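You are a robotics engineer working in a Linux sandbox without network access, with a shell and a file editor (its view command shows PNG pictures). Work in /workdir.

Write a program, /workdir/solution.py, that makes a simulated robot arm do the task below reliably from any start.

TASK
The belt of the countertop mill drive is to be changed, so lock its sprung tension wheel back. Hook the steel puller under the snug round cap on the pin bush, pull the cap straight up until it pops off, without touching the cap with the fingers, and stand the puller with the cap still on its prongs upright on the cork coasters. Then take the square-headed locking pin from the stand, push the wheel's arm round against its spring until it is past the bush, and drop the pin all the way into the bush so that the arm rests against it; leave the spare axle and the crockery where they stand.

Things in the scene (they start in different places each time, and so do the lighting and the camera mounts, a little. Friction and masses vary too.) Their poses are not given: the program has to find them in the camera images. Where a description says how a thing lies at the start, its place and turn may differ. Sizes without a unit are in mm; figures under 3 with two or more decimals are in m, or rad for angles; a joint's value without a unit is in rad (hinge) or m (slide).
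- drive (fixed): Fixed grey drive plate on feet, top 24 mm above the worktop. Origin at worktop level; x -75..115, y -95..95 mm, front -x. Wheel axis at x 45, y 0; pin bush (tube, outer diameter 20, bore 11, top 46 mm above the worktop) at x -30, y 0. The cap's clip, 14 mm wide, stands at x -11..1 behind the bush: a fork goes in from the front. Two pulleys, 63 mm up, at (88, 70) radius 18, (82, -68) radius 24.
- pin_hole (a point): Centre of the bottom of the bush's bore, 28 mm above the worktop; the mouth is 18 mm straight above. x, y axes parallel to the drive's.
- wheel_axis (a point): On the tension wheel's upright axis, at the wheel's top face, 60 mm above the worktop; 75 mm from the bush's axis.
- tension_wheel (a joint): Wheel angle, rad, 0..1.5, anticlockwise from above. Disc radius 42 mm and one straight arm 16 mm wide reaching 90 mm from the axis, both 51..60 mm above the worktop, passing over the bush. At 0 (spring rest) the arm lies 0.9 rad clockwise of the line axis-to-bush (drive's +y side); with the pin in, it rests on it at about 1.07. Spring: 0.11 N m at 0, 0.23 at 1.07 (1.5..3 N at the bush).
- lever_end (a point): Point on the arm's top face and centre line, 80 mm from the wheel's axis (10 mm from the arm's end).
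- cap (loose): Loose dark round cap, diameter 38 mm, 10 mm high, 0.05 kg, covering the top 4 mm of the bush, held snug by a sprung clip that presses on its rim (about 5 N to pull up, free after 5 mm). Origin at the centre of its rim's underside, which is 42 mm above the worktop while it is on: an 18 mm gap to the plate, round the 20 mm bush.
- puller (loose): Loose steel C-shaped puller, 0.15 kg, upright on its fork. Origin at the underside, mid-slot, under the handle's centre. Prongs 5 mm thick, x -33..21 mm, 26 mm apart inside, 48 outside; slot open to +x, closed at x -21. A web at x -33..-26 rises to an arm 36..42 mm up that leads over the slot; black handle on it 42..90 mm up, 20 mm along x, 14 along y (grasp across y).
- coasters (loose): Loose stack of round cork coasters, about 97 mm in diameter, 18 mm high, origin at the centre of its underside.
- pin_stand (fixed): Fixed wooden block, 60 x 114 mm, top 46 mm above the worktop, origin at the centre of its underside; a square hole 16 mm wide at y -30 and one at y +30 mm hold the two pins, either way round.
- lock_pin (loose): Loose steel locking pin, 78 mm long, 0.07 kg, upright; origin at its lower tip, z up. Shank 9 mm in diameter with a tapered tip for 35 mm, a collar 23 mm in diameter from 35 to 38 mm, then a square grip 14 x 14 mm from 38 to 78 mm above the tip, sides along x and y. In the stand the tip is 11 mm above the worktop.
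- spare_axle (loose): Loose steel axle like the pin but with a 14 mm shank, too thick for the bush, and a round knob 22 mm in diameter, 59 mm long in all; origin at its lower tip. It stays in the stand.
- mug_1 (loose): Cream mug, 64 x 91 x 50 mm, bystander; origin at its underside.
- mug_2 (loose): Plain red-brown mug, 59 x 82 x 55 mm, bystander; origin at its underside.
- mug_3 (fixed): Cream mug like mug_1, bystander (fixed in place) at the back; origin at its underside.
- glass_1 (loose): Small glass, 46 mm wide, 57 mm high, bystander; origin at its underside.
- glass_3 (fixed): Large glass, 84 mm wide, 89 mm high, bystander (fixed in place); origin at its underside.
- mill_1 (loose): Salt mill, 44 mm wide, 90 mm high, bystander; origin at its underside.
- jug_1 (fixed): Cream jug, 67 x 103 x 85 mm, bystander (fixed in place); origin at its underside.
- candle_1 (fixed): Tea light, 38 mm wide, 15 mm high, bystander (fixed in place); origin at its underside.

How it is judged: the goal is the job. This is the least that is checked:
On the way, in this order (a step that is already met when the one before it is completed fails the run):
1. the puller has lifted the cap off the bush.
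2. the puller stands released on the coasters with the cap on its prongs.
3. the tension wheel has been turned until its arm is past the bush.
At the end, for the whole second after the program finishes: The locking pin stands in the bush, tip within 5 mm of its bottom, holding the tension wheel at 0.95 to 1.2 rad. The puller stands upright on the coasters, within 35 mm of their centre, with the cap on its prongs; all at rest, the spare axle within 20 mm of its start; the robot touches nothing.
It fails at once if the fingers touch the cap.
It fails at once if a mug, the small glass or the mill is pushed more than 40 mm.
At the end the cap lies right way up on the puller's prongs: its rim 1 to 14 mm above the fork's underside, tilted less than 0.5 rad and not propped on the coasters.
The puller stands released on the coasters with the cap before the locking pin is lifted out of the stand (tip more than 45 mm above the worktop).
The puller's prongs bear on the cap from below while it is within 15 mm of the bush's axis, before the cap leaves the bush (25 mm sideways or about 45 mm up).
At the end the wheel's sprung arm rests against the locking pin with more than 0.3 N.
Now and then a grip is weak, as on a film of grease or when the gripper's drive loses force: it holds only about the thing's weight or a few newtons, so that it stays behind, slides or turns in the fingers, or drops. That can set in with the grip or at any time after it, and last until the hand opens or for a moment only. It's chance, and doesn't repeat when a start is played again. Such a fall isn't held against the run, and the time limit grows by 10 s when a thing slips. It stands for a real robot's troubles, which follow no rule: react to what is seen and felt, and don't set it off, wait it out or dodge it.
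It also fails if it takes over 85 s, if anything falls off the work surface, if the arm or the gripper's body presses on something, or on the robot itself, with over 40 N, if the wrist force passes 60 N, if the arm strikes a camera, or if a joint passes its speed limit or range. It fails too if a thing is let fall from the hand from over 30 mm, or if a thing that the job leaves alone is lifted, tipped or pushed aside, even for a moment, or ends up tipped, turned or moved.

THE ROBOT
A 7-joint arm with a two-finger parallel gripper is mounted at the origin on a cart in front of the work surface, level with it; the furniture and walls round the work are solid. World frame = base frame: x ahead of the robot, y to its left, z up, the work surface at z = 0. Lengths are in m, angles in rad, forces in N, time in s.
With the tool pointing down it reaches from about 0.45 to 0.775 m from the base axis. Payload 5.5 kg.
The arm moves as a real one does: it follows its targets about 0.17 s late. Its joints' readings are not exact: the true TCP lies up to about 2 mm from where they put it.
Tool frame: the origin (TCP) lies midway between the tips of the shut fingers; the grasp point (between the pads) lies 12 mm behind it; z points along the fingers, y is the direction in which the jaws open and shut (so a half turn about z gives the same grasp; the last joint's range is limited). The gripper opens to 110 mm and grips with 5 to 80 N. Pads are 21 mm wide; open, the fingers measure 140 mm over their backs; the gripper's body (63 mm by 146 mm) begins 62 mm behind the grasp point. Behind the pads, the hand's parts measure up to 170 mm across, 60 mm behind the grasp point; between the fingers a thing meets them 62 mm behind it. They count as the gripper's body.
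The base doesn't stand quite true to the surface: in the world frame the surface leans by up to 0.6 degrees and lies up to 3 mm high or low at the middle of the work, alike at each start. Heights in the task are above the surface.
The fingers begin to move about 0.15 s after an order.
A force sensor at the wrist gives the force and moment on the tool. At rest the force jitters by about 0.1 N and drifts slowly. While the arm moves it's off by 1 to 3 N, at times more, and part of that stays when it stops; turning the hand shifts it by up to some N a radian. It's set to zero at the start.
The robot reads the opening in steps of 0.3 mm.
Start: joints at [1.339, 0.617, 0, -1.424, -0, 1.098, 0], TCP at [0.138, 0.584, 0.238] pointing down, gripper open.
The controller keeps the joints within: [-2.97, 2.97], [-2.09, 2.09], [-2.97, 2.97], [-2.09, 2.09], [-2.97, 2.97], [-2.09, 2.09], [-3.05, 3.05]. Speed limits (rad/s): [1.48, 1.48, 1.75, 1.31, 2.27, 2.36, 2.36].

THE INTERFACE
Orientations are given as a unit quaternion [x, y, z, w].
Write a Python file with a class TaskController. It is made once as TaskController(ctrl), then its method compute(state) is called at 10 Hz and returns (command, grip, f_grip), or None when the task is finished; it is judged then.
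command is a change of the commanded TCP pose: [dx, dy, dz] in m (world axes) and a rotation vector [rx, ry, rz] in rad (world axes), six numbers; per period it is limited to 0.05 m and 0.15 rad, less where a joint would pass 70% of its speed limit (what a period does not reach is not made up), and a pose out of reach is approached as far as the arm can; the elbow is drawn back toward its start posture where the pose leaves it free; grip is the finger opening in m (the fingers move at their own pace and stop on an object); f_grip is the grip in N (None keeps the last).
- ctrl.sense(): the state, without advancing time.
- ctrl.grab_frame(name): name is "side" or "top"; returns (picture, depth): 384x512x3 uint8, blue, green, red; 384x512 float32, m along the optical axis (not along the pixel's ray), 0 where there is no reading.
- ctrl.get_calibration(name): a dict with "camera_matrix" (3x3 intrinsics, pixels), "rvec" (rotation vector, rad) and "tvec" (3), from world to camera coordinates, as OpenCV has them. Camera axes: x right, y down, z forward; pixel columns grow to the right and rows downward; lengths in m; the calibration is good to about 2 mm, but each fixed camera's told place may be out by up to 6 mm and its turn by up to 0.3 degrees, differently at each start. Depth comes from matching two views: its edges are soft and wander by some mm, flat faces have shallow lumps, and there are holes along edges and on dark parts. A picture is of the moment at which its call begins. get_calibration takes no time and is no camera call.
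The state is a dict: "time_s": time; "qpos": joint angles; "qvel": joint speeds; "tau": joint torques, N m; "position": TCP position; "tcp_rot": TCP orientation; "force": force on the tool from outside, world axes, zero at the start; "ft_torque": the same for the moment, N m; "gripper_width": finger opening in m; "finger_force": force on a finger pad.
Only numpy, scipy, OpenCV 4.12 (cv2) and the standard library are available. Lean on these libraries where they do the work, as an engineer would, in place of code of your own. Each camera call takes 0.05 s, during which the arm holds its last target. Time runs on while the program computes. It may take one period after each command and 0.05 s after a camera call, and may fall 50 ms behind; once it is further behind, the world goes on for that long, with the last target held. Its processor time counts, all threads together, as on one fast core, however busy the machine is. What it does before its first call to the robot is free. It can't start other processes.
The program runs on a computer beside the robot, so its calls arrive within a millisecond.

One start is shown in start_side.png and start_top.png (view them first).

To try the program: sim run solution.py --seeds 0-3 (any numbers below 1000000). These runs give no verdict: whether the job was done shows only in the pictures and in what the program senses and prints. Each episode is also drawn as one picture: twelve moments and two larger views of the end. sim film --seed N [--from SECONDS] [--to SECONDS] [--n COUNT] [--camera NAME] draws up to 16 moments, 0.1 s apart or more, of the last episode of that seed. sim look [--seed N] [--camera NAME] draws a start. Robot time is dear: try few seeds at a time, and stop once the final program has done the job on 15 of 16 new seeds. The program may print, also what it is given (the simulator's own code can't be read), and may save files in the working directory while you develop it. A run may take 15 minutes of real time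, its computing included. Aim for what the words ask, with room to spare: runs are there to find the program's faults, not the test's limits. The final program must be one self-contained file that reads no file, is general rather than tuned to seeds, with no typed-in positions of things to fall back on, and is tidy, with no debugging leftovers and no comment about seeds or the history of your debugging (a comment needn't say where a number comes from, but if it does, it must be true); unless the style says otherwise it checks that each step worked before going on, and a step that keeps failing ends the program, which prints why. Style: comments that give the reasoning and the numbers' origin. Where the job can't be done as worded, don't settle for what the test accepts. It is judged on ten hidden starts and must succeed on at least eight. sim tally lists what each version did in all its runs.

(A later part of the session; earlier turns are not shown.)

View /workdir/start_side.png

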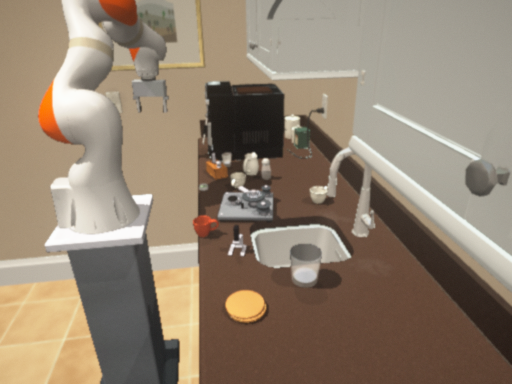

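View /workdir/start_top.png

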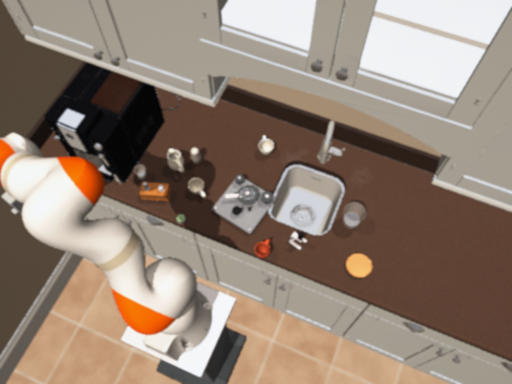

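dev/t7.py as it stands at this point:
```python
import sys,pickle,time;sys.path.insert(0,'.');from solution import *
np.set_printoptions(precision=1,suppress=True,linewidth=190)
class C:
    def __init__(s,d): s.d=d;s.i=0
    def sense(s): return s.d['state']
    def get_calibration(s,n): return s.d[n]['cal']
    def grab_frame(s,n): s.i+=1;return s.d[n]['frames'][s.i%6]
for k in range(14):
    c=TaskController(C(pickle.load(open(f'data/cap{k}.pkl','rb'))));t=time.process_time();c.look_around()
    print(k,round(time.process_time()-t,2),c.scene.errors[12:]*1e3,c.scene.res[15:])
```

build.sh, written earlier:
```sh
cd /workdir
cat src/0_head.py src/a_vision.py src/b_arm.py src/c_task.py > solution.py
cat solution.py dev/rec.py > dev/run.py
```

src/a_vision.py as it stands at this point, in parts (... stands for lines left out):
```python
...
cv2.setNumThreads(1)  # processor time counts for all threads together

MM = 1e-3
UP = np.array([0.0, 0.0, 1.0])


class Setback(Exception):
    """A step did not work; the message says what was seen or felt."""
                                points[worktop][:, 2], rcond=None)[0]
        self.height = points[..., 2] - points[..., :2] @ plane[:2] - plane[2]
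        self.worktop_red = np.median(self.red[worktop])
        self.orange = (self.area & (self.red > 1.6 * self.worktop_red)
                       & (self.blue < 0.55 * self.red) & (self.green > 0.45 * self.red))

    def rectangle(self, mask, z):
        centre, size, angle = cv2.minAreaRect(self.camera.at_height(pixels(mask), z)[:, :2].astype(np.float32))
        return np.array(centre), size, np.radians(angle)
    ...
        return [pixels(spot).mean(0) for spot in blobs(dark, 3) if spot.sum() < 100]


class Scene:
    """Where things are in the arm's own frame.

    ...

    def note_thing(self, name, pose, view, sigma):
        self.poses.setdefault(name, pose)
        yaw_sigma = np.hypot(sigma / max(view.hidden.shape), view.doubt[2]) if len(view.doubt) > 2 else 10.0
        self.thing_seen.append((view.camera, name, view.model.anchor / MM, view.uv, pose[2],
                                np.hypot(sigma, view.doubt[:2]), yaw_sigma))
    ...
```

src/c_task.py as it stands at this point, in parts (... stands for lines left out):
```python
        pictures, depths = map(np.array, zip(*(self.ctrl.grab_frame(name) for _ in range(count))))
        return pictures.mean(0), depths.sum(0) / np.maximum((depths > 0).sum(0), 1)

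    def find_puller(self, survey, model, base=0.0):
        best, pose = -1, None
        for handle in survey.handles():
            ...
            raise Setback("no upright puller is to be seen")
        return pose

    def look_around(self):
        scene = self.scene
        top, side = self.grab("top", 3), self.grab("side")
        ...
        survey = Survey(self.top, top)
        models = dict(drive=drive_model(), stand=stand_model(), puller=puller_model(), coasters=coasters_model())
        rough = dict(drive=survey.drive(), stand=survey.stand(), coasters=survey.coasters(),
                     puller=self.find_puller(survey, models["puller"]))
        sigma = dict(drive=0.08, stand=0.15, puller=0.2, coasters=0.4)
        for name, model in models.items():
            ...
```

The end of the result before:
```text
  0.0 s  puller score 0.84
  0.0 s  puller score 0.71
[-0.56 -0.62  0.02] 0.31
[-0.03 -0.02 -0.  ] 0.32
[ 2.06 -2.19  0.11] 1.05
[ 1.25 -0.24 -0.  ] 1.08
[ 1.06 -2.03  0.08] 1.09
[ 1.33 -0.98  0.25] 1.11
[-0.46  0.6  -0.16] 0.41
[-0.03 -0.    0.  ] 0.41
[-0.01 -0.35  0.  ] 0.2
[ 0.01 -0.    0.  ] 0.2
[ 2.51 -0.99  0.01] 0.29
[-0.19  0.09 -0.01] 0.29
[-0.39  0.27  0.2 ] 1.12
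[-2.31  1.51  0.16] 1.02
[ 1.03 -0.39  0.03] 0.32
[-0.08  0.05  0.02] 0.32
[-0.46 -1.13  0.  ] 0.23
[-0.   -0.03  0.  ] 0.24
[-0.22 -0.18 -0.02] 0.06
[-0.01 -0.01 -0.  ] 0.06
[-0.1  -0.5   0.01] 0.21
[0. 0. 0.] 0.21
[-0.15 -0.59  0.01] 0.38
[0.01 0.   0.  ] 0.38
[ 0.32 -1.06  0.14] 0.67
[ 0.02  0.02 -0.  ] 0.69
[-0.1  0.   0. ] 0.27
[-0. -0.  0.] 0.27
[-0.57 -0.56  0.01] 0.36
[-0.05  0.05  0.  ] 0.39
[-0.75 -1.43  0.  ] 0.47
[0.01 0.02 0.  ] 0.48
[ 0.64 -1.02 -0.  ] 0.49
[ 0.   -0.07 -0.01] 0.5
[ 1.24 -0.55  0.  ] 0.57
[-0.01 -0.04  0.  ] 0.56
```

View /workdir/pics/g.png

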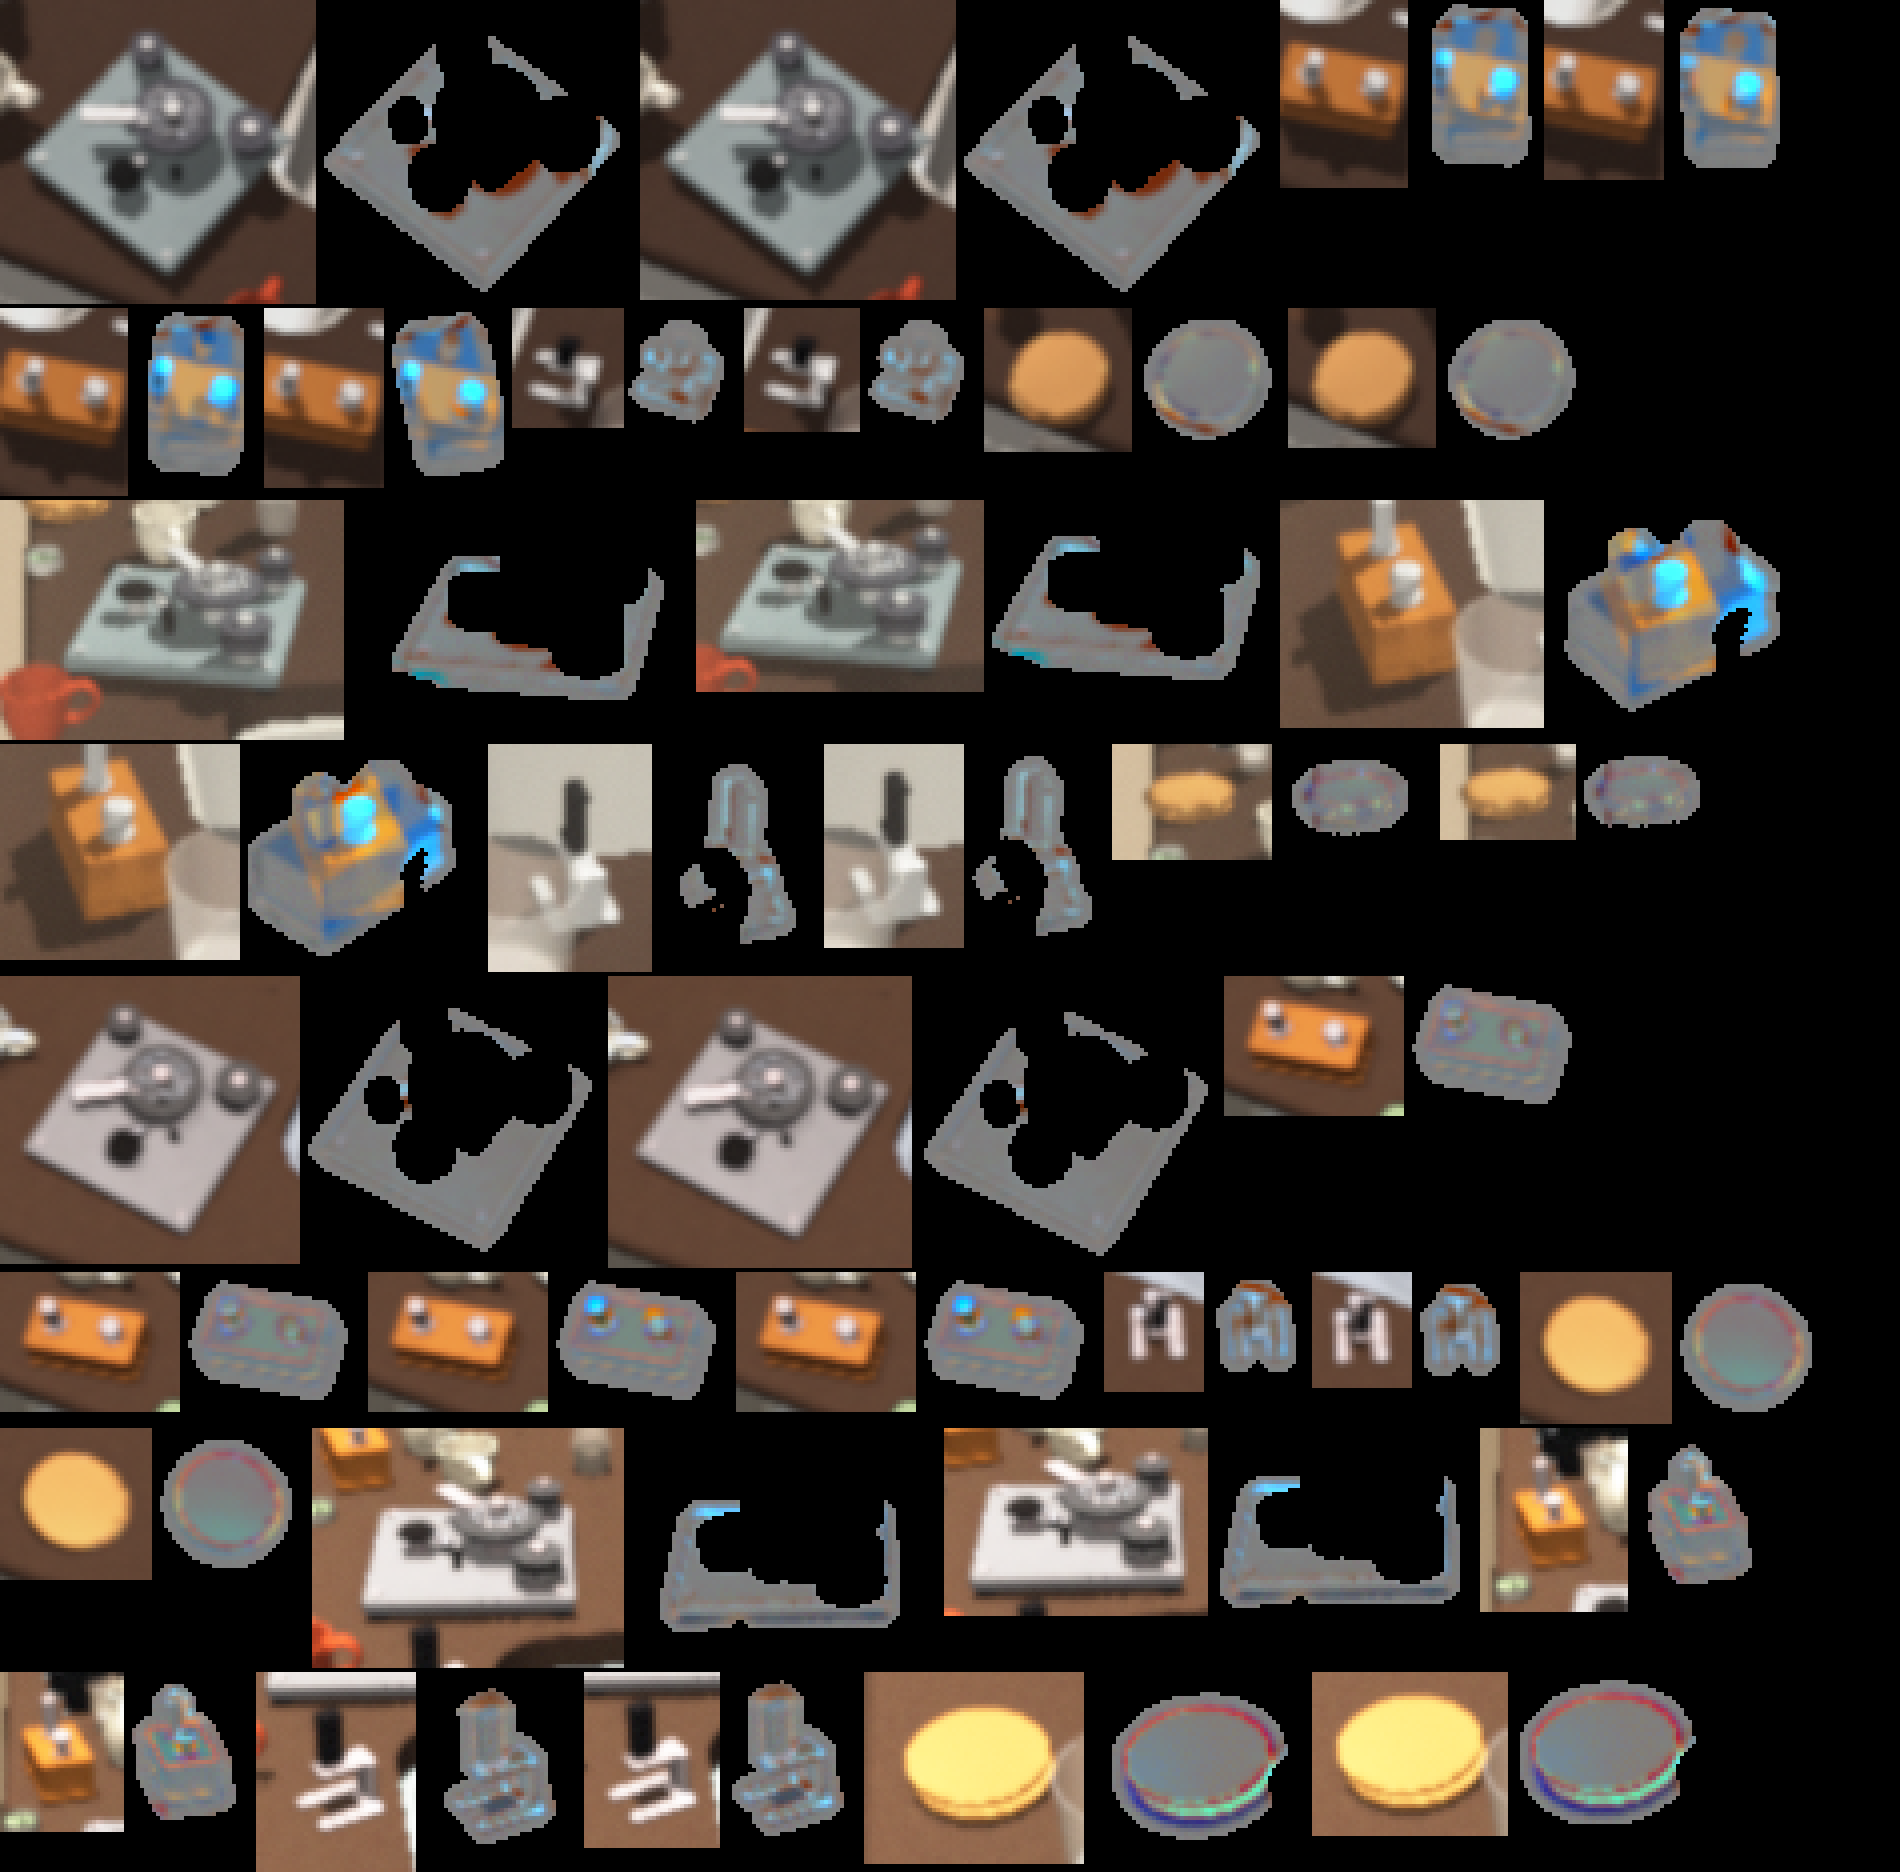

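```bash
cd /workdir; python3 - <<'E'
s=open('src/a_vision.py').read()
a=s.index("    def rectangle(self");b=s.index("class Scene:")
s=s[:a]+'''    def middle(self, mask, z):
        return self.camera.at_height(pixels(mask), z).mean(0)[:2]

    def search(self, name, model, places, yaws, reach, z=0.0):
        """The pose near one of the places at which the model's drawing correlates best."""
        best, pose = 0.5, None  # the things themselves score 0.7 to 0.95
        for xy in places:
            for yaw in yaws:
                view = View(model, self.camera, self.frame, np.r_[xy, z], turn(yaw), pad=reach + 2)
                score = view.match(reach)
                if score > best:
                    anchor = self.camera.at_height(view.uv, z + model.anchor[2])
                    best, pose = score, np.r_[(anchor - turn(yaw).apply(model.anchor))[:2], yaw]
        if pose is None:
            raise Setback(f"no {name} is to be seen")
        self.scores[name] = round(best, 2)
        return pose

    def drive(self):
        grey = self.area & self.grey & (self.height > 0.012) & (self.height < 0.075)
        for plate in blobs(ndimage.binary_opening(grey, iterations=2), 800):
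            flat = pixels(ndimage.binary_opening(plate & (self.height < 0.034)))
            centre, _, angle = cv2.minAreaRect(self.camera.at_height(flat, 0.024)[:, :2].astype(np.float32))
            # The wheel and the pulleys stand on the plate's back half.
            back = self.points[plate & (self.height > 0.05)][:, :2].mean(0) - centre
            yaw = max(np.radians(angle) + np.arange(4) * np.pi / 2, key=lambda a: back @ [np.cos(a), np.sin(a)])
            origin = centre - turn(yaw).apply([0.02, 0, 0])[:2]
            return self.search("drive", drive_model(), [origin], wrap(yaw) + np.linspace(-0.24, 0.24, 9), 6)
        raise Setback("no drive is to be seen")

    def coasters(self):
        places = [self.middle(cork, 0.018) for cork in blobs(self.orange & (self.height < 0.03), 150)]
        return self.search("stack of coasters", coasters_model(), places, [0.0], 6)

    def stand(self):
        wood = ndimage.binary_closing(self.orange & (self.height > 0.031), iterations=3)
        return self.search("pin stand", stand_model(), [self.middle(w, 0.046) for w in blobs(wood, 100)], AROUND, 7)

    def puller(self, model, base=0.0):
        """Looked for at every small raised black spot, which may be its handle."""
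        dark = self.area & (self.frame[0].max(2) < 0.7 * self.worktop_red) & (self.height > 0.035)
        places = [self.middle(spot, base + 0.072) for spot in blobs(dark, 3) if spot.sum() < 100]
        return self.search("upright puller", model, places, AROUND, 3, base)


'''+s[b:]
s=s.replace("        self.orange = (","        self.scores = {}\n        self.tint = np.median((self.blue / self.red)[worktop])\n        self.grey = self.blue > 1.25 * self.tint * self.red\n        self.orange = (")
s=s.replace("UP = np.array([0.0, 0.0, 1.0])\n","UP = np.array([0.0, 0.0, 1.0])\nAROUND = np.linspace(-np.pi, np.pi, 24, endpoint=False)\n")
s=s.replace("np.hypot(sigma / max(view.hidden.shape), view.doubt[2])","np.hypot(3 * sigma / max(view.hidden.shape), view.doubt[2])")
open('src/a_vision.py','w').write(s)
s=open('src/c_task.py').read()
a=s.index("    def find_puller");b=s.index("    def look_around")
s=s[:a]+s[b:]
s=s.replace('self.find_puller(survey, models["puller"]))','survey.puller(models["puller"]))\n        self.say(f"{survey.scores} {survey.tint:.2f}")')
open('src/c_task.py','w').write(s)
E
sh dev/build.sh; OPENBLAS_NUM_THREADS=1 python3 dev/t7.py; sim run dev/run.py --seeds 0-1
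```

```text
  0.0 s  {'drive': 0.84, 'pin stand': 0.94, 'stack of coasters': 0.98, 'upright puller': 0.87} 0.60
0 0.57 [-4.2  5.1  0. ] [ 0.3  0.1  0.4 -0.2 -0.2  0.8 -0.4  0.  -1.1  0.2  0.   0.  -0.  -0.9 -0.6 -0.1  0.4 -0.8  0.5  2.   2.3 -0.1 -0.4  0. ]
  0.0 s  {'drive': 0.73, 'pin stand': 0.86, 'stack of coasters': 0.99, 'upright puller': 0.92} 0.54
1 0.5 [-4.4  6.4 -0.7] [ 0.3 -0.  -0.1 -0.2  0.1 -0.3 -0.3 -0.  -0.7  0.3 -0.1  0.  -0.2 -0.6  0.1  0.3  0.9  0.4  0.1  0.5  0.5 -0.3 -0.5  0. ]
  0.0 s  {'drive': 0.89, 'pin stand': 0.93, 'stack of coasters': 0.92, 'upright puller': 0.93} 0.61
2 0.56 [-3.4 -3.6 -0.3] [ 0.2  0.2 -0.4 -0.  -0.2 -0.2 -0.2 -0.4 -0.7 -0.4  0.3  0.   0.1 -0.9  0.7 -0.2  0.2  0.2 -0.3  1.4  1.   0.5  0.5  0. ]
  0.0 s  {'drive': 0.81, 'pin stand': 0.74, 'stack of coasters': 0.99, 'upright puller': 0.84} 0.57
3 0.56 [-3.2  5.4  0.1] [ 0.2  0.7  0.3 -0.3 -0.5  0.1 -0.2 -0.6 -0.8  0.1 -0.7  0.   0.5 -1.7 -0.4 -0.3  2.8 -0.2 -0.4  0.8  0.8 -0.6  0.2  0. ]
  0.0 s  {'drive': 0.85, 'pin stand': 0.92, 'stack of coasters': 0.97, 'upright puller': 0.94} 0.57
4 0.61 [-2.1  8.2 -0.4] [ 0.   0.2  0.6  0.3 -0.3  0.9 -0.3 -0.3  0.2 -0.3  0.1  0.   0.2 -0.3 -1.1 -0.3 -0.2 -0.9 -0.2  0.6 -0.2  0.4  0.9  0. ]
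  0.0 s  {'drive': 0.86, 'pin stand': 0.92, 'stack of coasters': 0.98, 'upright puller': 0.71} 0.54
5 0.52 [-10.9   4.2   0.3] [ 0.5  0.2  0.9 -0.5  0.2  0.1 -0.4 -0.7 -0.2 -0.1 -0.3  0.  -0.1 -2.6 -1.7  0.8  3.  -0.1 -0.3  2.   0.2 -0.2  0.4  0. ]
  0.0 s  {'drive': 0.81, 'pin stand': 0.93, 'stack of coasters': 0.98, 'upright puller': 0.9} 0.63
6 0.5 [-3.3  0.3  0.2] [ 0.3  0.1 -0.4 -0.2 -0.1 -0.3 -0.3 -0.2  1.5 -0.1  0.4  0.  -0.1 -0.9  0.7  0.1  1.2  0.4 -0.   0.7 -1.4  0.3 -0.2  0. ]
  0.0 s  {'drive': 0.77, 'pin stand': 0.94, 'stack of coasters': 0.98, 'upright puller': 0.93} 0.51
7 0.54 [-4.3  2.4 -0.3] [ 0.2  0.2 -0.   0.  -0.2  0.4 -0.2 -0.2  0.  -0.3  0.3  0.   0.  -0.6  0.1 -0.2  0.1 -0.3 -0.   1.  -0.   0.4  0.5  0. ]
  0.0 s  {'drive': 0.83, 'pin stand': 0.71, 'stack of coasters': 0.99, 'upright puller': 0.94} 0.59
8 0.6 [-11.1   4.1  -0.1] [ 0.1  0.5  0.1 -0.2 -0.5 -0.4 -0.2 -0.4  0.2  0.3  0.1  0.   0.5 -1.1 -0.2 -0.4  0.8  0.5 -0.4  2.  -0.3 -0.  -0.5  0. ]
  0.0 s  {'drive': 0.73, 'pin stand': 0.96, 'stack of coasters': 0.95, 'upright puller': 0.95} 0.58
9 0.56 [-1.9  4.9  0.3] [ 0.1  0.   0.5 -0.  -0.1  0.7 -0.  -0.1  0.5 -0.5  0.3  0.  -0.  -0.4 -0.7 -0.1  0.1 -0.8 -0.   0.1 -0.5  0.9  1.6  0. ]
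  0.0 s  {'drive': 0.84, 'pin stand': 0.89, 'stack of coasters': 0.94, 'upright puller': 0.89} 0.57
10 0.6 [-5.8  2.7  0.3] [ 0.5 -0.1  0.5 -0.7  0.4 -0.2 -0.4 -0.2  1.6  0.2  0.   0.  -0.5 -1.4 -0.8  1.1  3.   0.4  0.1  0.8 -1.4 -0.1 -0.4  0. ]
  0.0 s  {'drive': 0.74, 'pin stand': 0.9, 'stack of coasters': 0.94, 'upright puller': 0.84} 0.60
11 0.49 [ 0.5  3.6 -0.2] [ 0.   0.4  0.6  0.3 -0.7  0.5 -0.3  0.1  1.3 -0.3 -0.1  0.   0.4 -0.5 -1.  -0.8  0.  -0.5  0.2  0.4 -1.1  0.1  1.7  0. ]
  0.0 s  {'drive': 0.89, 'pin stand': 0.93, 'stack of coasters': 0.97, 'upright puller': 0.91} 0.60
12 0.59 [-4.7  1.1 -0.2] [ 0.1  0.6  0.6  0.2 -0.4  0.8 -0.4 -0.6  0.  -0.4 -0.1  0.   0.5 -1.  -1.2 -0.5 -0.  -1.  -0.3  1.4 -0.   0.2  2.2  0. ]
  0.0 s  {'drive': 0.78, 'pin stand': 0.94, 'stack of coasters': 0.95, 'upright puller': 0.95} 0.63
13 0.48 [-5.2  1.2  0. ] [ 0.1  0.2  0.1 -0.1 -0.2 -0.   0.  -0.1  0.9 -0.3 -0.1  0.   0.2 -0.5 -0.1 -0.1  0.3  0.  -0.1  0.  -0.8  0.1  1.7  0. ]
seed 0: ran (29.11 s, 0.61 s of it while the program computed)
  peaks (forces smoothed over 0.04 s; joint_speed as a share of its limit): {'wrist_N': 13.51, 'joint_speed': 0.63}
  printed:
      0.0 s  {'drive': 0.83, 'pin stand': 0.94, 'stack of coasters': 0.98, 'upright puller': 0.86} 0.60
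      8.1 s  grip 0.0140 [ 0.4 -0.1 -1.1] 12.0
      9.3 s  weight [-0.43 -0.35 -1.14]
      9.3 s  hold [0.61 1.47 0.12] [0.23 0.17 0.02] 1.03
     11.7 s  hold [ 0.09 -0.39  0.01] [0.14 0.12 0.01] 0.35
     12.9 s  in
     14.8 s  pull
     17.6 s  peak 4.7 [-0.05 -0.07 -0.65]
     17.6 s  hold [-0.2  -0.5  -0.03] [0.11 0.1  0.01] 0.35
     17.6 s  room inf
     22.1 s  down -1.5
     22.6 s  room inf
     26.2 s  grip 0.0140 [ 0.  -0.3 -0.3] 12.0
     27.4 s  weight [ 0.05 -0.12 -0.55]
     27.8 s  giving up: the pin has slipped out of the fingers
    id 27443 plane [-4.1  5.6  1.6] res 0.66 max 1.7 {'drive': [0.492, -0.037, -0.293], 'stand': [0.484, -0.514, -0.607], 'puller': [0.393, 0.285, 0.452], 'coasters': [0.411, -0.39, 0.0]}
seed 1: ran (42.63 s, 0.57 s of it while the program computed)
  peaks (forces smoothed over 0.04 s; joint_speed as a share of its limit): {'wrist_N': 18.58, 'joint_speed': 0.61}
  printed:
      0.0 s  {'drive': 0.73, 'pin stand': 0.85, 'stack of coasters': 0.99, 'upright puller': 0.92} 0.54
      9.0 s  grip 0.0140 [-0.2  0.2  1.4] 12.0
     10.2 s  weight [-0.03  0.12 -1.7 ]
     10.2 s  hold [-0.49  0.21  0.13] [0.07 0.09 0.01] 1.43
     13.3 s  hold [ 0.65  0.07 -0.01] [0.18 0.14 0.02] 0.58
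     14.5 s  in
     16.4 s  pull
     19.2 s  peak 5.2 [ 0.28 -0.11 -0.69]
     19.2 s  hold [-0.67  0.28 -0.04] [0.14 0.12 0.02] 0.66
     19.2 s  room inf
     23.4 s  down -0.2
     23.9 s  room 0.026
     29.1 s  grip 0.0140 [-0.4 -0.1  1. ] 12.0
     30.3 s  weight [-0.31  0.26 -0.63]
     30.9 s  hold [0.49 4.78 0.03] [0.33 0.22 0.03] 0.71
     32.8 s  hold [-0.35 -0.11 -0.01] [0.36 0.31 0.03] 0.05
     33.8 s  sweep
     36.5 s  spring [-0.14  2.71  0.31]
     39.7 s  depth -0.4 lateral [ 1.1  0.2 -0.4]
     41.3 s  done
    id 26431 plane [-3.9  6.4  2. ] res 0.44 max 1.4 {'drive': [0.534, -0.043, 0.265], 'stand': [0.375, 0.322, -0.056], 'puller': [0.512, -0.446, 1.839], 'coasters': [0.415, -0.379, 0.0]}
seed 0 drawn, picture: /workdir/pics/film_20_0.png
seed 1 drawn, picture: /workdir/pics/film_20_1.png
2 run
```

View /workdir/pics/film_20_0.png

View /workdir/pics/film_20_1.png

```bash
cd /workdir; cat > dev/lg.py <<'E'
import pickle,sys,numpy as np
np.set_printoptions(precision=2,suppress=True,linewidth=190,floatmode='fixed',sign=' ')
d=pickle.load(open(f'data/r{sys.argv[1]}.pkl','rb'))
for a,b in zip(sys.argv[2::2],sys.argv[3::2]):
  for st,p,g in d['log']:
    if float(a)<=st['time_s']<=float(b): print('%.2f'%st['time_s'],st['position']*1e3,'cz %.1f'%(p[2]*1e3),'F',st['force'],'T',st['ft_torque']*100,'w %.1f ff %.1f g %d'%(st['gripper_width']*1e3,st['finger_force'],g))
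  print()
E
python3 dev/lg.py 27443 25.5 28 14.5 17.6; python3 dev/lg.py 26431 21.8 23.9 36 41
```

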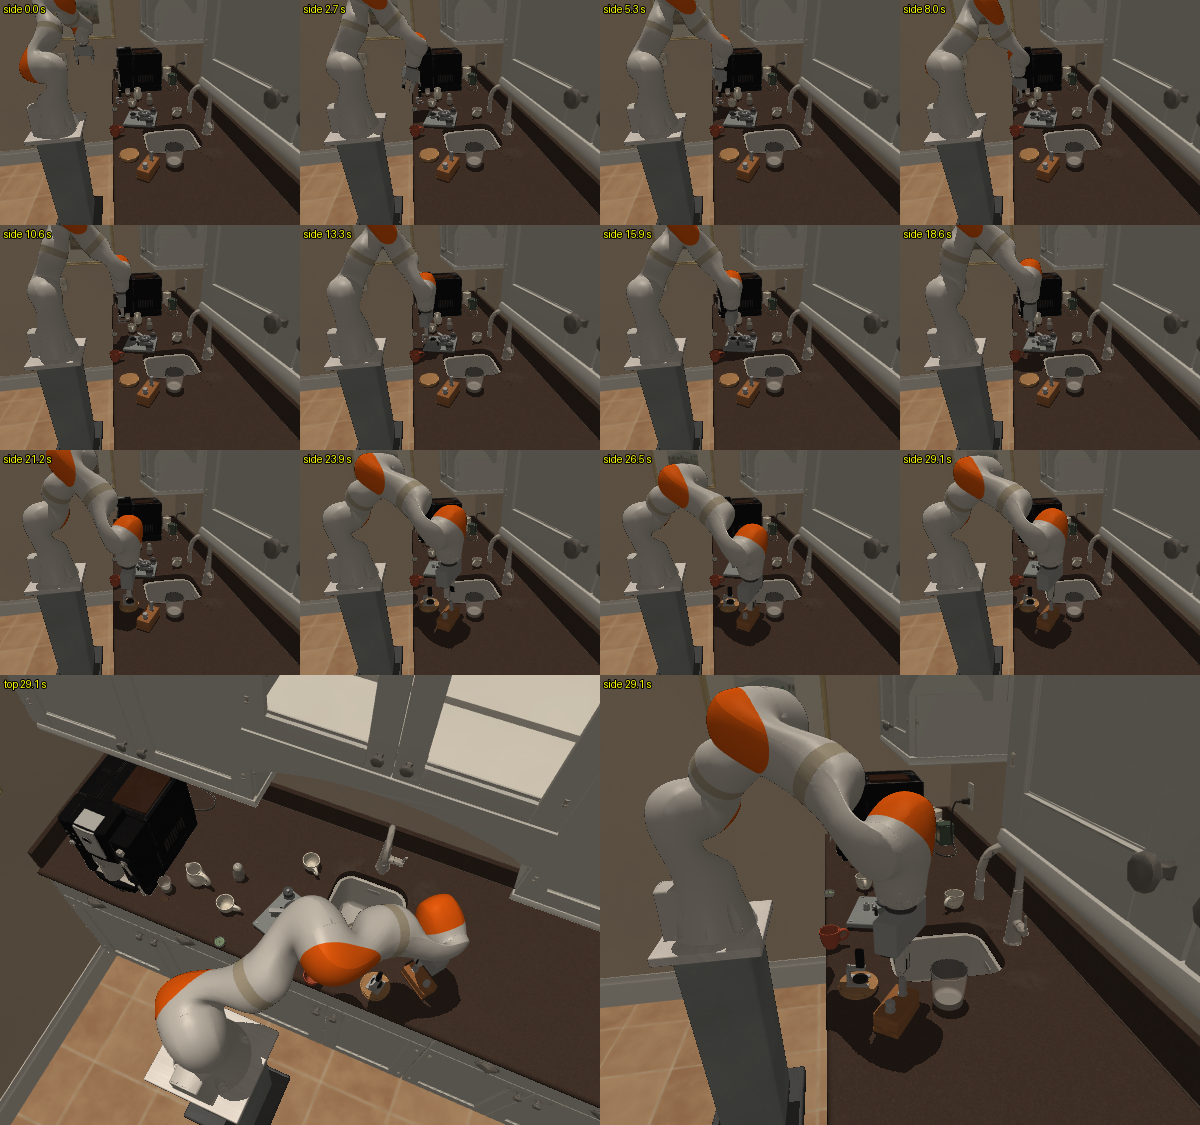

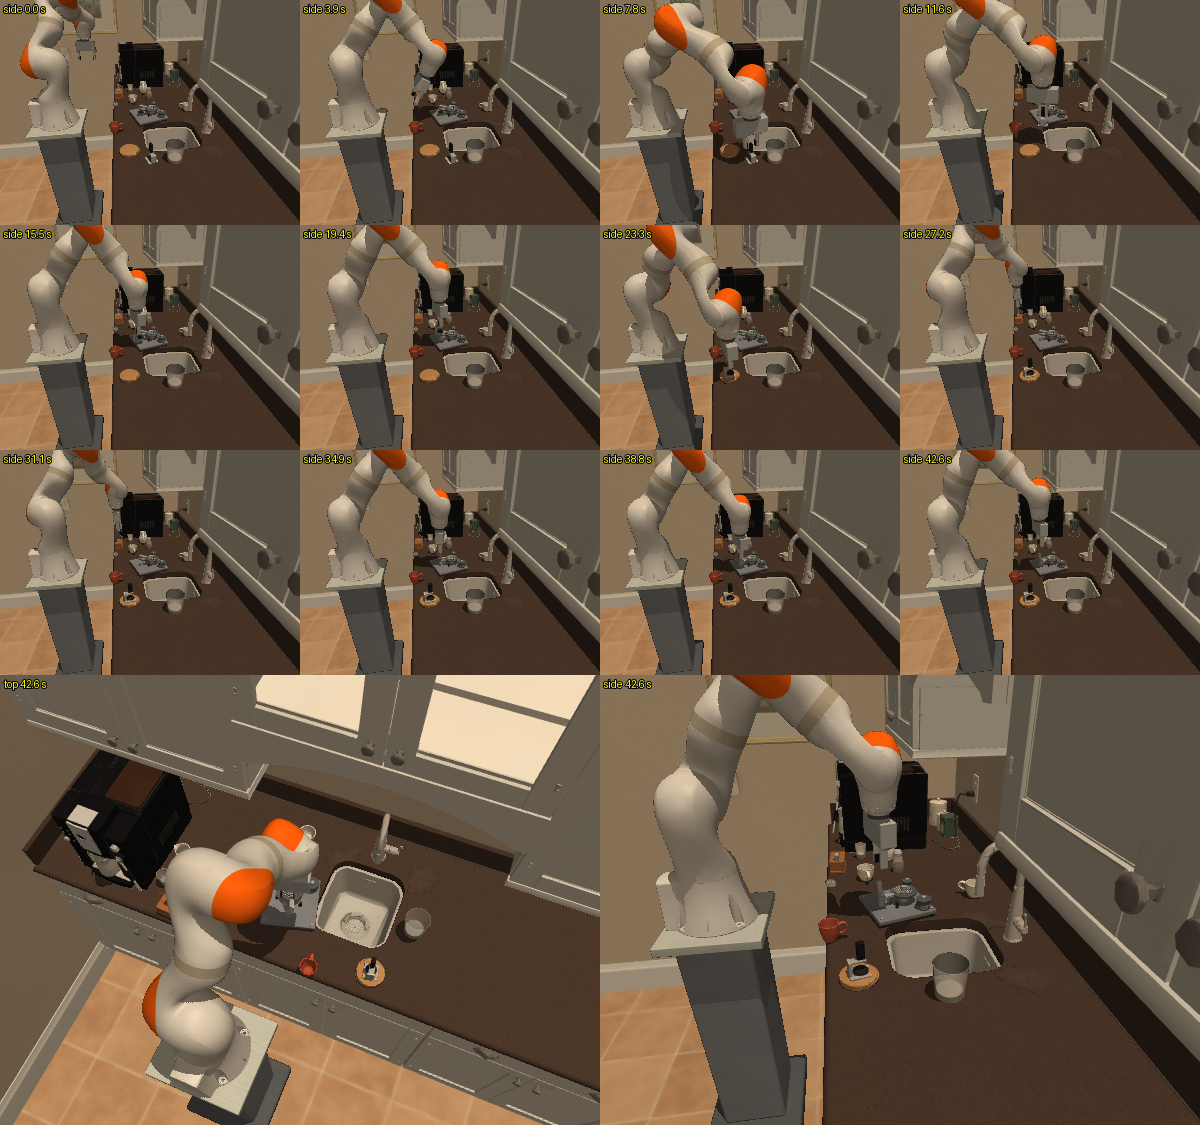

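```text
25.56 [ 501.46 -489.08   53.96] cz 53.8 F [ 0.43 -1.05 -0.07] T [-5.85  0.13  1.73] w 40.0 ff 0.0 g 12
25.66 [ 501.45 -489.16   53.89] cz 53.8 F [ 0.62 -1.08  0.02] T [-5.28  0.77  0.93] w 40.0 ff 0.0 g 12
25.76 [ 501.47 -489.14   53.82] cz 53.8 F [ 0.63 -1.12  0.26] T [-5.34 -0.11  1.05] w 40.0 ff 0.0 g 12
25.86 [ 501.45 -489.18   53.83] cz 53.8 F [ 0.46 -1.03  0.31] T [-5.10  1.22  0.92] w 40.0 ff 0.0 g 12
25.96 [ 501.46 -489.13   53.82] cz 53.8 F [ 0.35 -1.39  0.21] T [-5.34  0.54  1.69] w 30.9 ff 0.0 g 12
26.06 [ 501.40 -489.17   53.80] cz 53.8 F [ 0.56 -1.39  0.32] T [-6.50 -1.25  1.19] w 14.0 ff 12.0 g 12
26.16 [ 501.45 -489.12   53.80] cz 53.8 F [ 0.58 -1.34 -0.21] T [-6.35  0.43  1.22] w 14.0 ff 12.0 g 12
26.26 [ 501.44 -489.12   53.79] cz 53.8 F [ 0.60 -1.23  0.03] T [-7.36  1.98  1.09] w 14.0 ff 8.9 g 50
26.36 [ 501.45 -489.15   53.80] cz 53.8 F [ 0.56 -1.28  0.14] T [-6.70  2.17  1.65] w 14.0 ff 2.0 g 50
26.46 [ 501.49 -489.12   53.82] cz 53.8 F [ 0.40 -1.13  0.22] T [-6.97  2.07  1.01] w 14.0 ff 2.0 g 50
26.56 [ 501.43 -489.12   54.02] cz 56.3 F [ 0.57 -0.81 -0.47] T [-6.77  1.72  1.48] w 14.0 ff 2.0 g 50
26.66 [ 501.38 -489.11   55.53] cz 61.3 F [ 0.37 -0.70 -0.38] T [-7.68  2.74  2.00] w 14.0 ff 2.0 g 50
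26.76 [ 501.41 -489.08   59.00] cz 66.3 F [ 0.42 -1.86 -0.97] T [-8.02  2.11  1.11] w 14.0 ff 2.0 g 50
26.86 [ 501.46 -489.16   63.27] cz 68.8 F [-0.23 -1.33 -0.11] T [-8.37  2.91  0.76] w 14.0 ff 2.0 g 50
26.96 [ 501.51 -489.17   66.55] cz 68.8 F [ 0.29 -1.34  0.41] T [-6.96  2.40  1.06] w 14.0 ff 2.0 g 50
27.06 [ 501.53 -489.14   68.06] cz 68.8 F [ 0.67 -1.21 -0.36] T [-7.27  1.22  0.77] w 14.0 ff 2.0 g 50
27.16 [ 501.45 -489.17   68.55] cz 68.8 F [ 0.56 -1.38 -0.40] T [-7.95  1.98  0.67] w 14.0 ff 2.0 g 50
27.26 [ 501.44 -489.16   68.76] cz 68.8 F [ 0.73 -1.07 -0.54] T [-7.55  0.75  1.49] w 14.0 ff 2.0 g 50
27.36 [ 501.47 -489.13   68.78] cz 68.8 F [ 0.55 -1.17 -0.49] T [-7.59  0.88  1.22] w 14.0 ff 2.0 g 50
27.46 [ 501.40 -489.10   69.29] cz 74.8 F [ 0.37 -1.27 -1.25] T [-8.00  1.84  0.81] w 14.0 ff 2.0 g 50
27.56 [ 501.33 -489.05   72.97] cz 86.8 F [ 0.40 -1.33 -1.82] T [-8.09  3.31  1.19] w 14.0 ff 2.0 g 50
27.66 [ 501.42 -489.11   81.32] cz 98.8 F [ 0.61 -0.81 -0.72] T [-5.56  0.93  1.07] w 14.0 ff 2.0 g 50
27.76 [ 501.47 -489.17   92.01] cz 110.8 F [ 0.30 -0.76 -0.01] T [-5.69  0.56  1.39] w 6.9 ff 0.0 g 50

14.56 [462.50 -27.86  80.28] cz 80.3 F [ 0.59 -1.34 -1.18] T [-5.60 -5.30  0.55] w 13.7 ff 50.0 g 50
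14.66 [462.63 -27.85  80.28] cz 80.3 F [ 0.32 -1.13 -1.49] T [-5.71 -4.19  1.14] w 13.7 ff 50.0 g 50
14.76 [462.68 -27.89  80.28] cz 80.3 F [ 0.63 -1.17 -1.47] T [-6.14 -5.03  1.91] w 13.7 ff 50.0 g 50
14.86 [462.62 -27.86  80.36] cz 81.5 F [ 0.34 -1.20 -1.61] T [-5.83 -5.10  0.46] w 13.7 ff 50.0 g 50
14.96 [462.62 -27.89  80.98] cz 82.6 F [ 0.46 -0.88 -1.40] T [-4.94 -4.65  1.39] w 13.7 ff 50.0 g 50
15.06 [462.66 -27.90  81.97] cz 83.8 F [ 0.44 -0.70 -1.35] T [-6.34 -4.33  0.59] w 13.7 ff 50.0 g 50
15.16 [462.66 -27.89  83.07] cz 84.9 F [ 0.22 -0.94 -1.49] T [-5.91 -4.20  2.13] w 13.7 ff 50.0 g 50
15.26 [462.65 -27.91  84.16] cz 86.1 F [ 0.40 -1.11 -1.36] T [-6.27 -4.76  1.58] w 13.7 ff 50.0 g 50
15.36 [462.69 -27.91  85.37] cz 87.2 F [ 0.72 -1.29 -1.56] T [-6.67 -4.45  1.07] w 13.7 ff 50.0 g 50
15.46 [462.61 -27.87  86.43] cz 88.4 F [ 1.01 -0.68 -6.10] T [-2.47 -9.21  0.80] w 13.7 ff 50.0 g 50
15.56 [462.58 -27.87  87.57] cz 89.6 F [ 0.33 -1.35 -5.92] T [-1.74  1.59  1.12] w 13.7 ff 50.0 g 50
15.66 [462.50 -27.88  88.70] cz 90.7 F [ 0.86 -0.87 -5.53] T [ 0.17  5.71  1.86] w 13.7 ff 50.0 g 50
15.76 [462.50 -27.87  89.87] cz 91.9 F [ 0.76 -0.64 -3.45] T [-0.57  8.27  1.16] w 13.7 ff 50.0 g 50
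15.86 [462.64 -27.90  91.11] cz 93.0 F [ 0.32 -0.86 -1.97] T [-4.97 -4.56  0.62] w 13.7 ff 50.0 g 50
15.96 [462.64 -27.93  92.27] cz 94.2 F [ 0.59 -0.77 -1.99] T [-5.11 -4.77  0.93] w 13.7 ff 50.0 g 50
16.06 [462.65 -27.90  93.40] cz 95.3 F [ 0.93 -1.02 -1.89] T [-4.80 -5.66  1.41] w 13.7 ff 50.0 g 50
16.16 [462.63 -27.85  94.56] cz 96.5 F [ 0.60 -0.72 -2.00] T [-4.98 -5.12  0.96] w 13.7 ff 50.0 g 50
16.26 [462.64 -27.88  95.73] cz 97.7 F [ 0.68 -0.94 -1.85] T [-5.83 -4.60  0.85] w 13.7 ff 50.0 g 50
16.36 [462.65 -27.88  96.88] cz 98.8 F [ 0.61 -1.08 -1.75] T [-6.21 -3.80  1.40] w 13.7 ff 50.0 g 50
16.46 [462.68 -27.89  98.14] cz 101.0 F [ 0.64 -1.21 -1.87] T [-5.66 -5.67  1.71] w 13.7 ff 50.0 g 50
16.56 [462.63 -27.88 100.02] cz 105.3 F [ 0.49 -1.13 -2.41] T [-5.68 -5.72  1.65] w 13.7 ff 50.0 g 50
16.66 [462.66 -27.88 103.22] cz 109.6 F [ 0.46 -0.90 -1.95] T [-5.47 -4.79  0.30] w 13.7 ff 50.0 g 50
16.76 [462.64 -27.85 107.10] cz 114.0 F [ 0.45 -0.61 -2.01] T [-6.05 -5.16  1.74] w 13.7 ff 50.0 g 50
16.86 [462.63 -27.89 111.29] cz 118.3 F [ 0.91 -1.15 -1.72] T [-5.14 -5.78  1.71] w 13.7 ff 50.0 g 50
16.96 [462.67 -27.91 115.62] cz 122.6 F [ 0.35 -1.40 -1.99] T [-6.73 -4.04  1.38] w 13.7 ff 50.0 g 50
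17.06 [462.68 -27.90 119.71] cz 124.8 F [ 0.87 -1.03 -1.17] T [-5.55 -6.52  0.86] w 13.7 ff 50.0 g 50
17.16 [462.70 -27.91 122.68] cz 124.8 F [ 0.38 -0.80 -1.10] T [-5.35 -4.85  0.17] w 13.7 ff 50.0 g 50
17.26 [462.67 -27.90 124.06] cz 124.8 F [ 0.60 -1.04 -1.58] T [-5.95 -5.24  2.04] w 13.7 ff 50.0 g 50
17.36 [462.70 -27.92 124.55] cz 124.8 F [ 0.42 -1.28 -1.92] T [-6.14 -4.97  1.67] w 13.7 ff 50.0 g 50
17.46 [462.64 -27.90 124.66] cz 124.8 F [ 0.56 -1.09 -2.10] T [-6.51 -5.12  0.67] w 13.7 ff 50.0 g 50
17.56 [462.65 -27.91 124.73] cz 124.8 F [ 0.41 -1.46 -2.08] T [-6.06 -5.05  1.94] w 13.7 ff 50.0 g 50

21.82 [ 420.12 -377.65   74.48] cz 70.8 F [-0.56  0.25 -2.23] T [-0.50  1.82 -1.64] w 14.0 ff 12.0 g 12
21.93 [ 420.06 -377.69   71.99] cz 70.8 F [-0.89 -0.26 -2.60] T [-0.95  1.76 -0.51] w 14.0 ff 12.0 g 12
22.02 [ 420.11 -377.70   71.13] cz 70.8 F [-0.80 -0.05 -2.20] T [-1.32 -0.06  0.45] w 14.0 ff 12.0 g 12
22.12 [ 420.14 -377.69   70.82] cz 70.8 F [-0.72  0.03 -2.23] T [-1.03  0.75  0.31] w 14.0 ff 12.0 g 12
22.23 [ 420.12 -377.76   70.77] cz 70.8 F [-0.37 -0.15 -1.89] T [-1.20  1.02 -0.65] w 14.0 ff 12.0 g 12
22.32 [ 420.11 -377.73   70.66] cz 70.2 F [-0.65  0.26 -2.32] T [-0.39  1.26 -0.17] w 14.0 ff 12.0 g 12
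22.43 [ 420.16 -377.72   70.37] cz 69.6 F [-0.52  0.02 -2.27] T [-1.14  1.41 -0.34] w 14.0 ff 12.0 g 12
22.52 [ 420.15 -377.74   69.89] cz 69.0 F [-0.78 -0.23 -1.76] T [-0.88  2.14  0.22] w 14.0 ff 12.0 g 12
22.62 [ 420.11 -377.73   69.32] cz 68.5 F [-0.97 -0.00 -1.69] T [-0.39  1.10 -0.13] w 14.0 ff 12.0 g 12
22.73 [ 420.14 -377.72   68.76] cz 67.9 F [-0.28  0.11 -1.94] T [-0.60  1.91 -0.79] w 14.0 ff 12.0 g 12
22.82 [ 420.17 -377.69   68.19] cz 67.3 F [-0.31  0.07 -1.84] T [-0.83  2.30 -0.80] w 14.0 ff 12.0 g 12
22.93 [ 420.13 -377.69   67.63] cz 66.8 F [-0.23  0.18 -1.73] T [-1.22  1.40 -0.17] w 14.0 ff 12.0 g 12
23.02 [ 420.16 -377.74   67.08] cz 66.2 F [-0.73  0.23 -1.64] T [-0.38  1.03 -1.38] w 14.0 ff 12.0 g 12
23.12 [ 420.15 -377.70   66.49] cz 65.6 F [-0.73  0.23 -1.88] T [-0.25  1.02 -0.23] w 14.0 ff 12.0 g 12
23.23 [ 420.14 -377.70   65.91] cz 65.0 F [-0.19  0.17 -1.83] T [-0.65  1.54 -0.30] w 14.0 ff 12.0 g 12
23.32 [ 420.27 -377.76   65.51] cz 64.5 F [-0.43  1.68  7.93] T [22.60 10.38 -2.17] w 14.0 ff 12.0 g 12
23.43 [ 420.37 -377.84   65.39] cz 65.5 F [-2.36  2.59 17.37] T [43.18 47.65 -3.07] w 14.0 ff 12.0 g 12
23.52 [ 420.35 -377.80   65.44] cz 65.5 F [-0.93  0.65  5.55] T [ 3.61 17.37 -3.84] w 14.0 ff 12.0 g 12
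23.62 [ 420.29 -377.81   65.45] cz 65.5 F [-0.43 -0.04  0.30] T [-0.78  1.84 -0.20] w 23.2 ff 0.0 g 12
23.73 [ 420.29 -377.77   65.50] cz 65.5 F [-0.52  0.17 -0.02] T [-0.62  2.10 -0.47] w 38.0 ff 0.0 g 12
23.82 [ 420.30 -377.74   65.53] cz 65.5 F [-0.01 -0.05  0.20] T [-0.72  2.13 -0.18] w 39.8 ff 0.0 g 12

36.02 [504.69 -49.79  96.66] cz 96.7 F [-1.48  2.65 -0.64] T [68.41 20.63 -0.23] w 13.7 ff 50.0 g 50
36.12 [504.81 -50.50  96.63] cz 96.7 F [-1.43  2.92 -0.55] T [ 70.94  20.31   0.60] w 13.7 ff 50.0 g 50
36.23 [504.86 -50.82  96.64] cz 96.7 F [-1.45  3.07 -0.73] T [70.59 20.70 -0.30] w 13.7 ff 50.0 g 50
36.33 [504.87 -50.88  96.64] cz 96.7 F [-1.54  2.93 -0.38] T [70.75 20.78 -0.63] w 13.7 ff 50.0 g 50
36.42 [504.80 -50.95  96.62] cz 96.7 F [-1.75  3.08 -0.04] T [ 67.60  31.92   0.42] w 14.0 ff 20.0 g 20
36.52 [504.87 -50.90  96.66] cz 96.7 F [-1.87  3.00  0.01] T [66.80 31.61 -0.25] w 14.0 ff 20.0 g 20
36.62 [504.83 -50.92  96.56] cz 95.9 F [-2.16  3.01  0.02] T [66.21 32.80 -0.43] w 14.0 ff 20.0 g 20
36.73 [504.87 -50.91  96.14] cz 95.1 F [-1.76  3.23  0.20] T [ 66.40  32.45   0.16] w 14.0 ff 20.0 g 20
36.83 [504.80 -50.94  95.45] cz 94.3 F [-2.02  2.79 -0.12] T [66.67 32.15 -0.11] w 14.0 ff 20.0 g 20
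36.92 [504.84 -50.93  94.71] cz 93.5 F [-1.68  2.58  0.08] T [ 66.06  32.62   0.28] w 14.0 ff 20.0 g 20
37.02 [504.83 -50.94  93.93] cz 92.7 F [-1.70  2.75  0.50] T [ 65.91  32.32   0.86] w 14.0 ff 20.0 g 20
37.12 [504.81 -50.93  93.11] cz 91.9 F [-1.96  2.79 -0.07] T [66.04 32.27 -0.67] w 14.0 ff 20.0 g 20
37.23 [504.83 -50.92  92.32] cz 91.1 F [-1.80  2.77  0.21] T [ 65.94  31.79   0.31] w 14.0 ff 20.0 g 20
37.33 [504.84 -50.91  91.54] cz 90.3 F [-1.70  2.83  0.24] T [ 65.68  31.89   0.65] w 14.0 ff 20.0 g 20
37.42 [504.83 -50.90  90.72] cz 89.5 F [-1.61  3.30  0.01] T [66.33 32.15 -0.27] w 14.0 ff 20.0 g 20
37.52 [504.82 -50.96  89.94] cz 88.7 F [-1.66  3.08 -0.09] T [ 64.65  31.87   0.47] w 14.0 ff 20.0 g 20
37.62 [504.81 -50.91  89.14] cz 87.9 F [-1.46  2.84  0.20] T [64.94 31.45 -0.06] w 14.0 ff 20.0 g 20
37.73 [504.89 -50.92  88.36] cz 87.1 F [-1.20  3.15  0.85] T [69.87 14.78 -0.43] w 14.0 ff 20.0 g 20
37.83 [505.07 -50.94  87.64] cz 86.3 F [ 0.21  3.46  2.80] T [ 78.95 -17.74   0.25] w 14.0 ff 20.0 g 20
37.92 [505.20 -50.86  86.86] cz 85.5 F [ 1.26  4.06  0.80] T [ 87.33 -46.20  -1.43] w 14.0 ff 20.0 g 20
38.02 [505.28 -50.82  86.06] cz 84.7 F [ 1.55  3.71  0.69] T [ 88.28 -52.40  -1.31] w 14.0 ff 20.0 g 20
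38.12 [505.42 -50.82  85.29] cz 83.9 F [ 1.24  3.81  0.77] T [ 86.11 -47.65  -0.65] w 14.0 ff 20.0 g 20
38.23 [505.51 -50.79  84.46] cz 83.1 F [ 1.54  3.79  0.31] T [ 82.77 -36.61  -0.28] w 14.0 ff 20.0 g 20
38.33 [505.58 -50.74  83.62] cz 82.3 F [ 0.71  3.12  0.44] T [ 78.59 -22.20   0.04] w 14.0 ff 20.0 g 20
38.42 [505.66 -50.75  82.80] cz 81.5 F [ 0.23  3.16  0.26] T [75.26 -8.79  0.18] w 14.0 ff 20.0 g 20
38.52 [505.77 -50.69  81.98] cz 80.7 F [-0.53  3.14  0.53] T [72.30  2.92 -0.73] w 14.0 ff 20.0 g 20
38.62 [505.81 -50.70  81.16] cz 79.9 F [-0.68  3.10  0.09] T [69.22  9.67 -0.42] w 14.0 ff 20.0 g 20
38.73 [505.85 -50.72  80.38] cz 79.1 F [-1.17  3.22  0.48] T [68.52 12.34 -0.68] w 14.0 ff 20.0 g 20
38.83 [505.90 -50.71  79.59] cz 78.3 F [-0.68  3.33  0.28] T [68.41 12.75 -0.06] w 14.0 ff 20.0 g 20
38.92 [505.90 -50.68  78.77] cz 77.5 F [-0.90  2.87  0.17] T [68.61 12.66 -0.70] w 14.0 ff 20.0 g 20
39.02 [505.90 -50.72  77.97] cz 76.7 F [-1.07  3.19  0.30] T [68.24 13.15 -0.30] w 14.0 ff 20.0 g 20
39.12 [505.86 -50.66  77.15] cz 75.9 F [-0.80  3.23  0.52] T [67.50 12.17 -0.71] w 14.0 ff 20.0 g 20
39.23 [505.92 -50.68  76.39] cz 75.1 F [-0.83  3.31  0.67] T [67.46 11.82 -0.77] w 14.0 ff 20.0 g 20
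39.33 [505.88 -50.70  75.55] cz 74.3 F [-1.07  3.51  0.21] T [67.39 10.83 -0.35] w 14.0 ff 20.0 g 20
39.42 [505.91 -50.70  74.77] cz 73.5 F [-1.13  3.14  0.04] T [67.85  9.67 -0.16] w 14.0 ff 20.0 g 20
39.52 [505.92 -50.68  73.99] cz 72.7 F [-0.92  3.33  0.20] T [67.53  7.63 -0.65] w 14.0 ff 20.0 g 20
39.62 [506.01 -50.66  73.28] cz 71.9 F [-2.12  3.26 11.65] T [72.29 42.66 -0.64] w 14.0 ff 20.0 g 20
39.73 [506.13 -50.68  72.96] cz 73.3 F [-3.76  3.31 19.13] T [73.11 81.69 -0.03] w 14.0 ff 20.0 g 20
39.83 [506.07 -50.62  73.10] cz 73.3 F [-2.66  2.09  9.84] T [44.09 49.78 -1.06] w 14.0 ff 12.0 g 12
39.92 [506.04 -50.66  73.21] cz 73.3 F [-0.77  0.15 -0.29] T [ 3.48  3.81  0.46] w 23.2 ff 0.2 g 12
40.02 [506.02 -50.65  73.24] cz 73.3 F [-0.71 -0.12  0.23] T [-0.81  1.93 -0.11] w 38.0 ff 0.0 g 12
40.12 [506.02 -50.63  73.28] cz 73.3 F [-0.68  0.12 -0.02] T [-0.82  2.17 -0.24] w 39.8 ff 0.0 g 12
40.23 [506.03 -50.65  73.32] cz 73.3 F [-0.69  0.03  0.01] T [-0.60  1.82  0.45] w 40.0 ff 0.0 g 12
40.33 [505.97 -50.66  73.68] cz 77.8 F [-0.63  0.31 -0.72] T [-1.23  2.49 -0.18] w 40.0 ff 0.0 g 12
40.42 [505.93 -50.67  76.50] cz 86.8 F [-0.13  0.08 -0.75] T [-0.43  2.25 -0.21] w 40.0 ff 0.0 g 12
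40.52 [505.97 -50.63  83.10] cz 100.3 F [-0.34  0.29 -1.76] T [ 0.01  1.62 -0.57] w 40.0 ff 0.0 g 12
40.62 [506.01 -50.64  93.90] cz 118.3 F [-0.17 -0.20 -1.55] T [-0.72  1.97 -0.38] w 40.0 ff 0.0 g 12
40.73 [506.19 -50.63 108.79] cz 136.3 F [-0.60 -0.56 -1.28] T [-1.31  0.84  0.63] w 40.0 ff 0.0 g 12
40.83 [506.32 -50.73 125.31] cz 149.8 F [ 0.11  0.55  1.07] T [-1.40  2.12 -0.23] w 40.0 ff 0.0 g 12
40.92 [506.37 -50.69 140.14] cz 158.8 F [-0.70  0.37  1.41] T [-1.10  1.78 -0.02] w 40.0 ff 0.0 g 12
```

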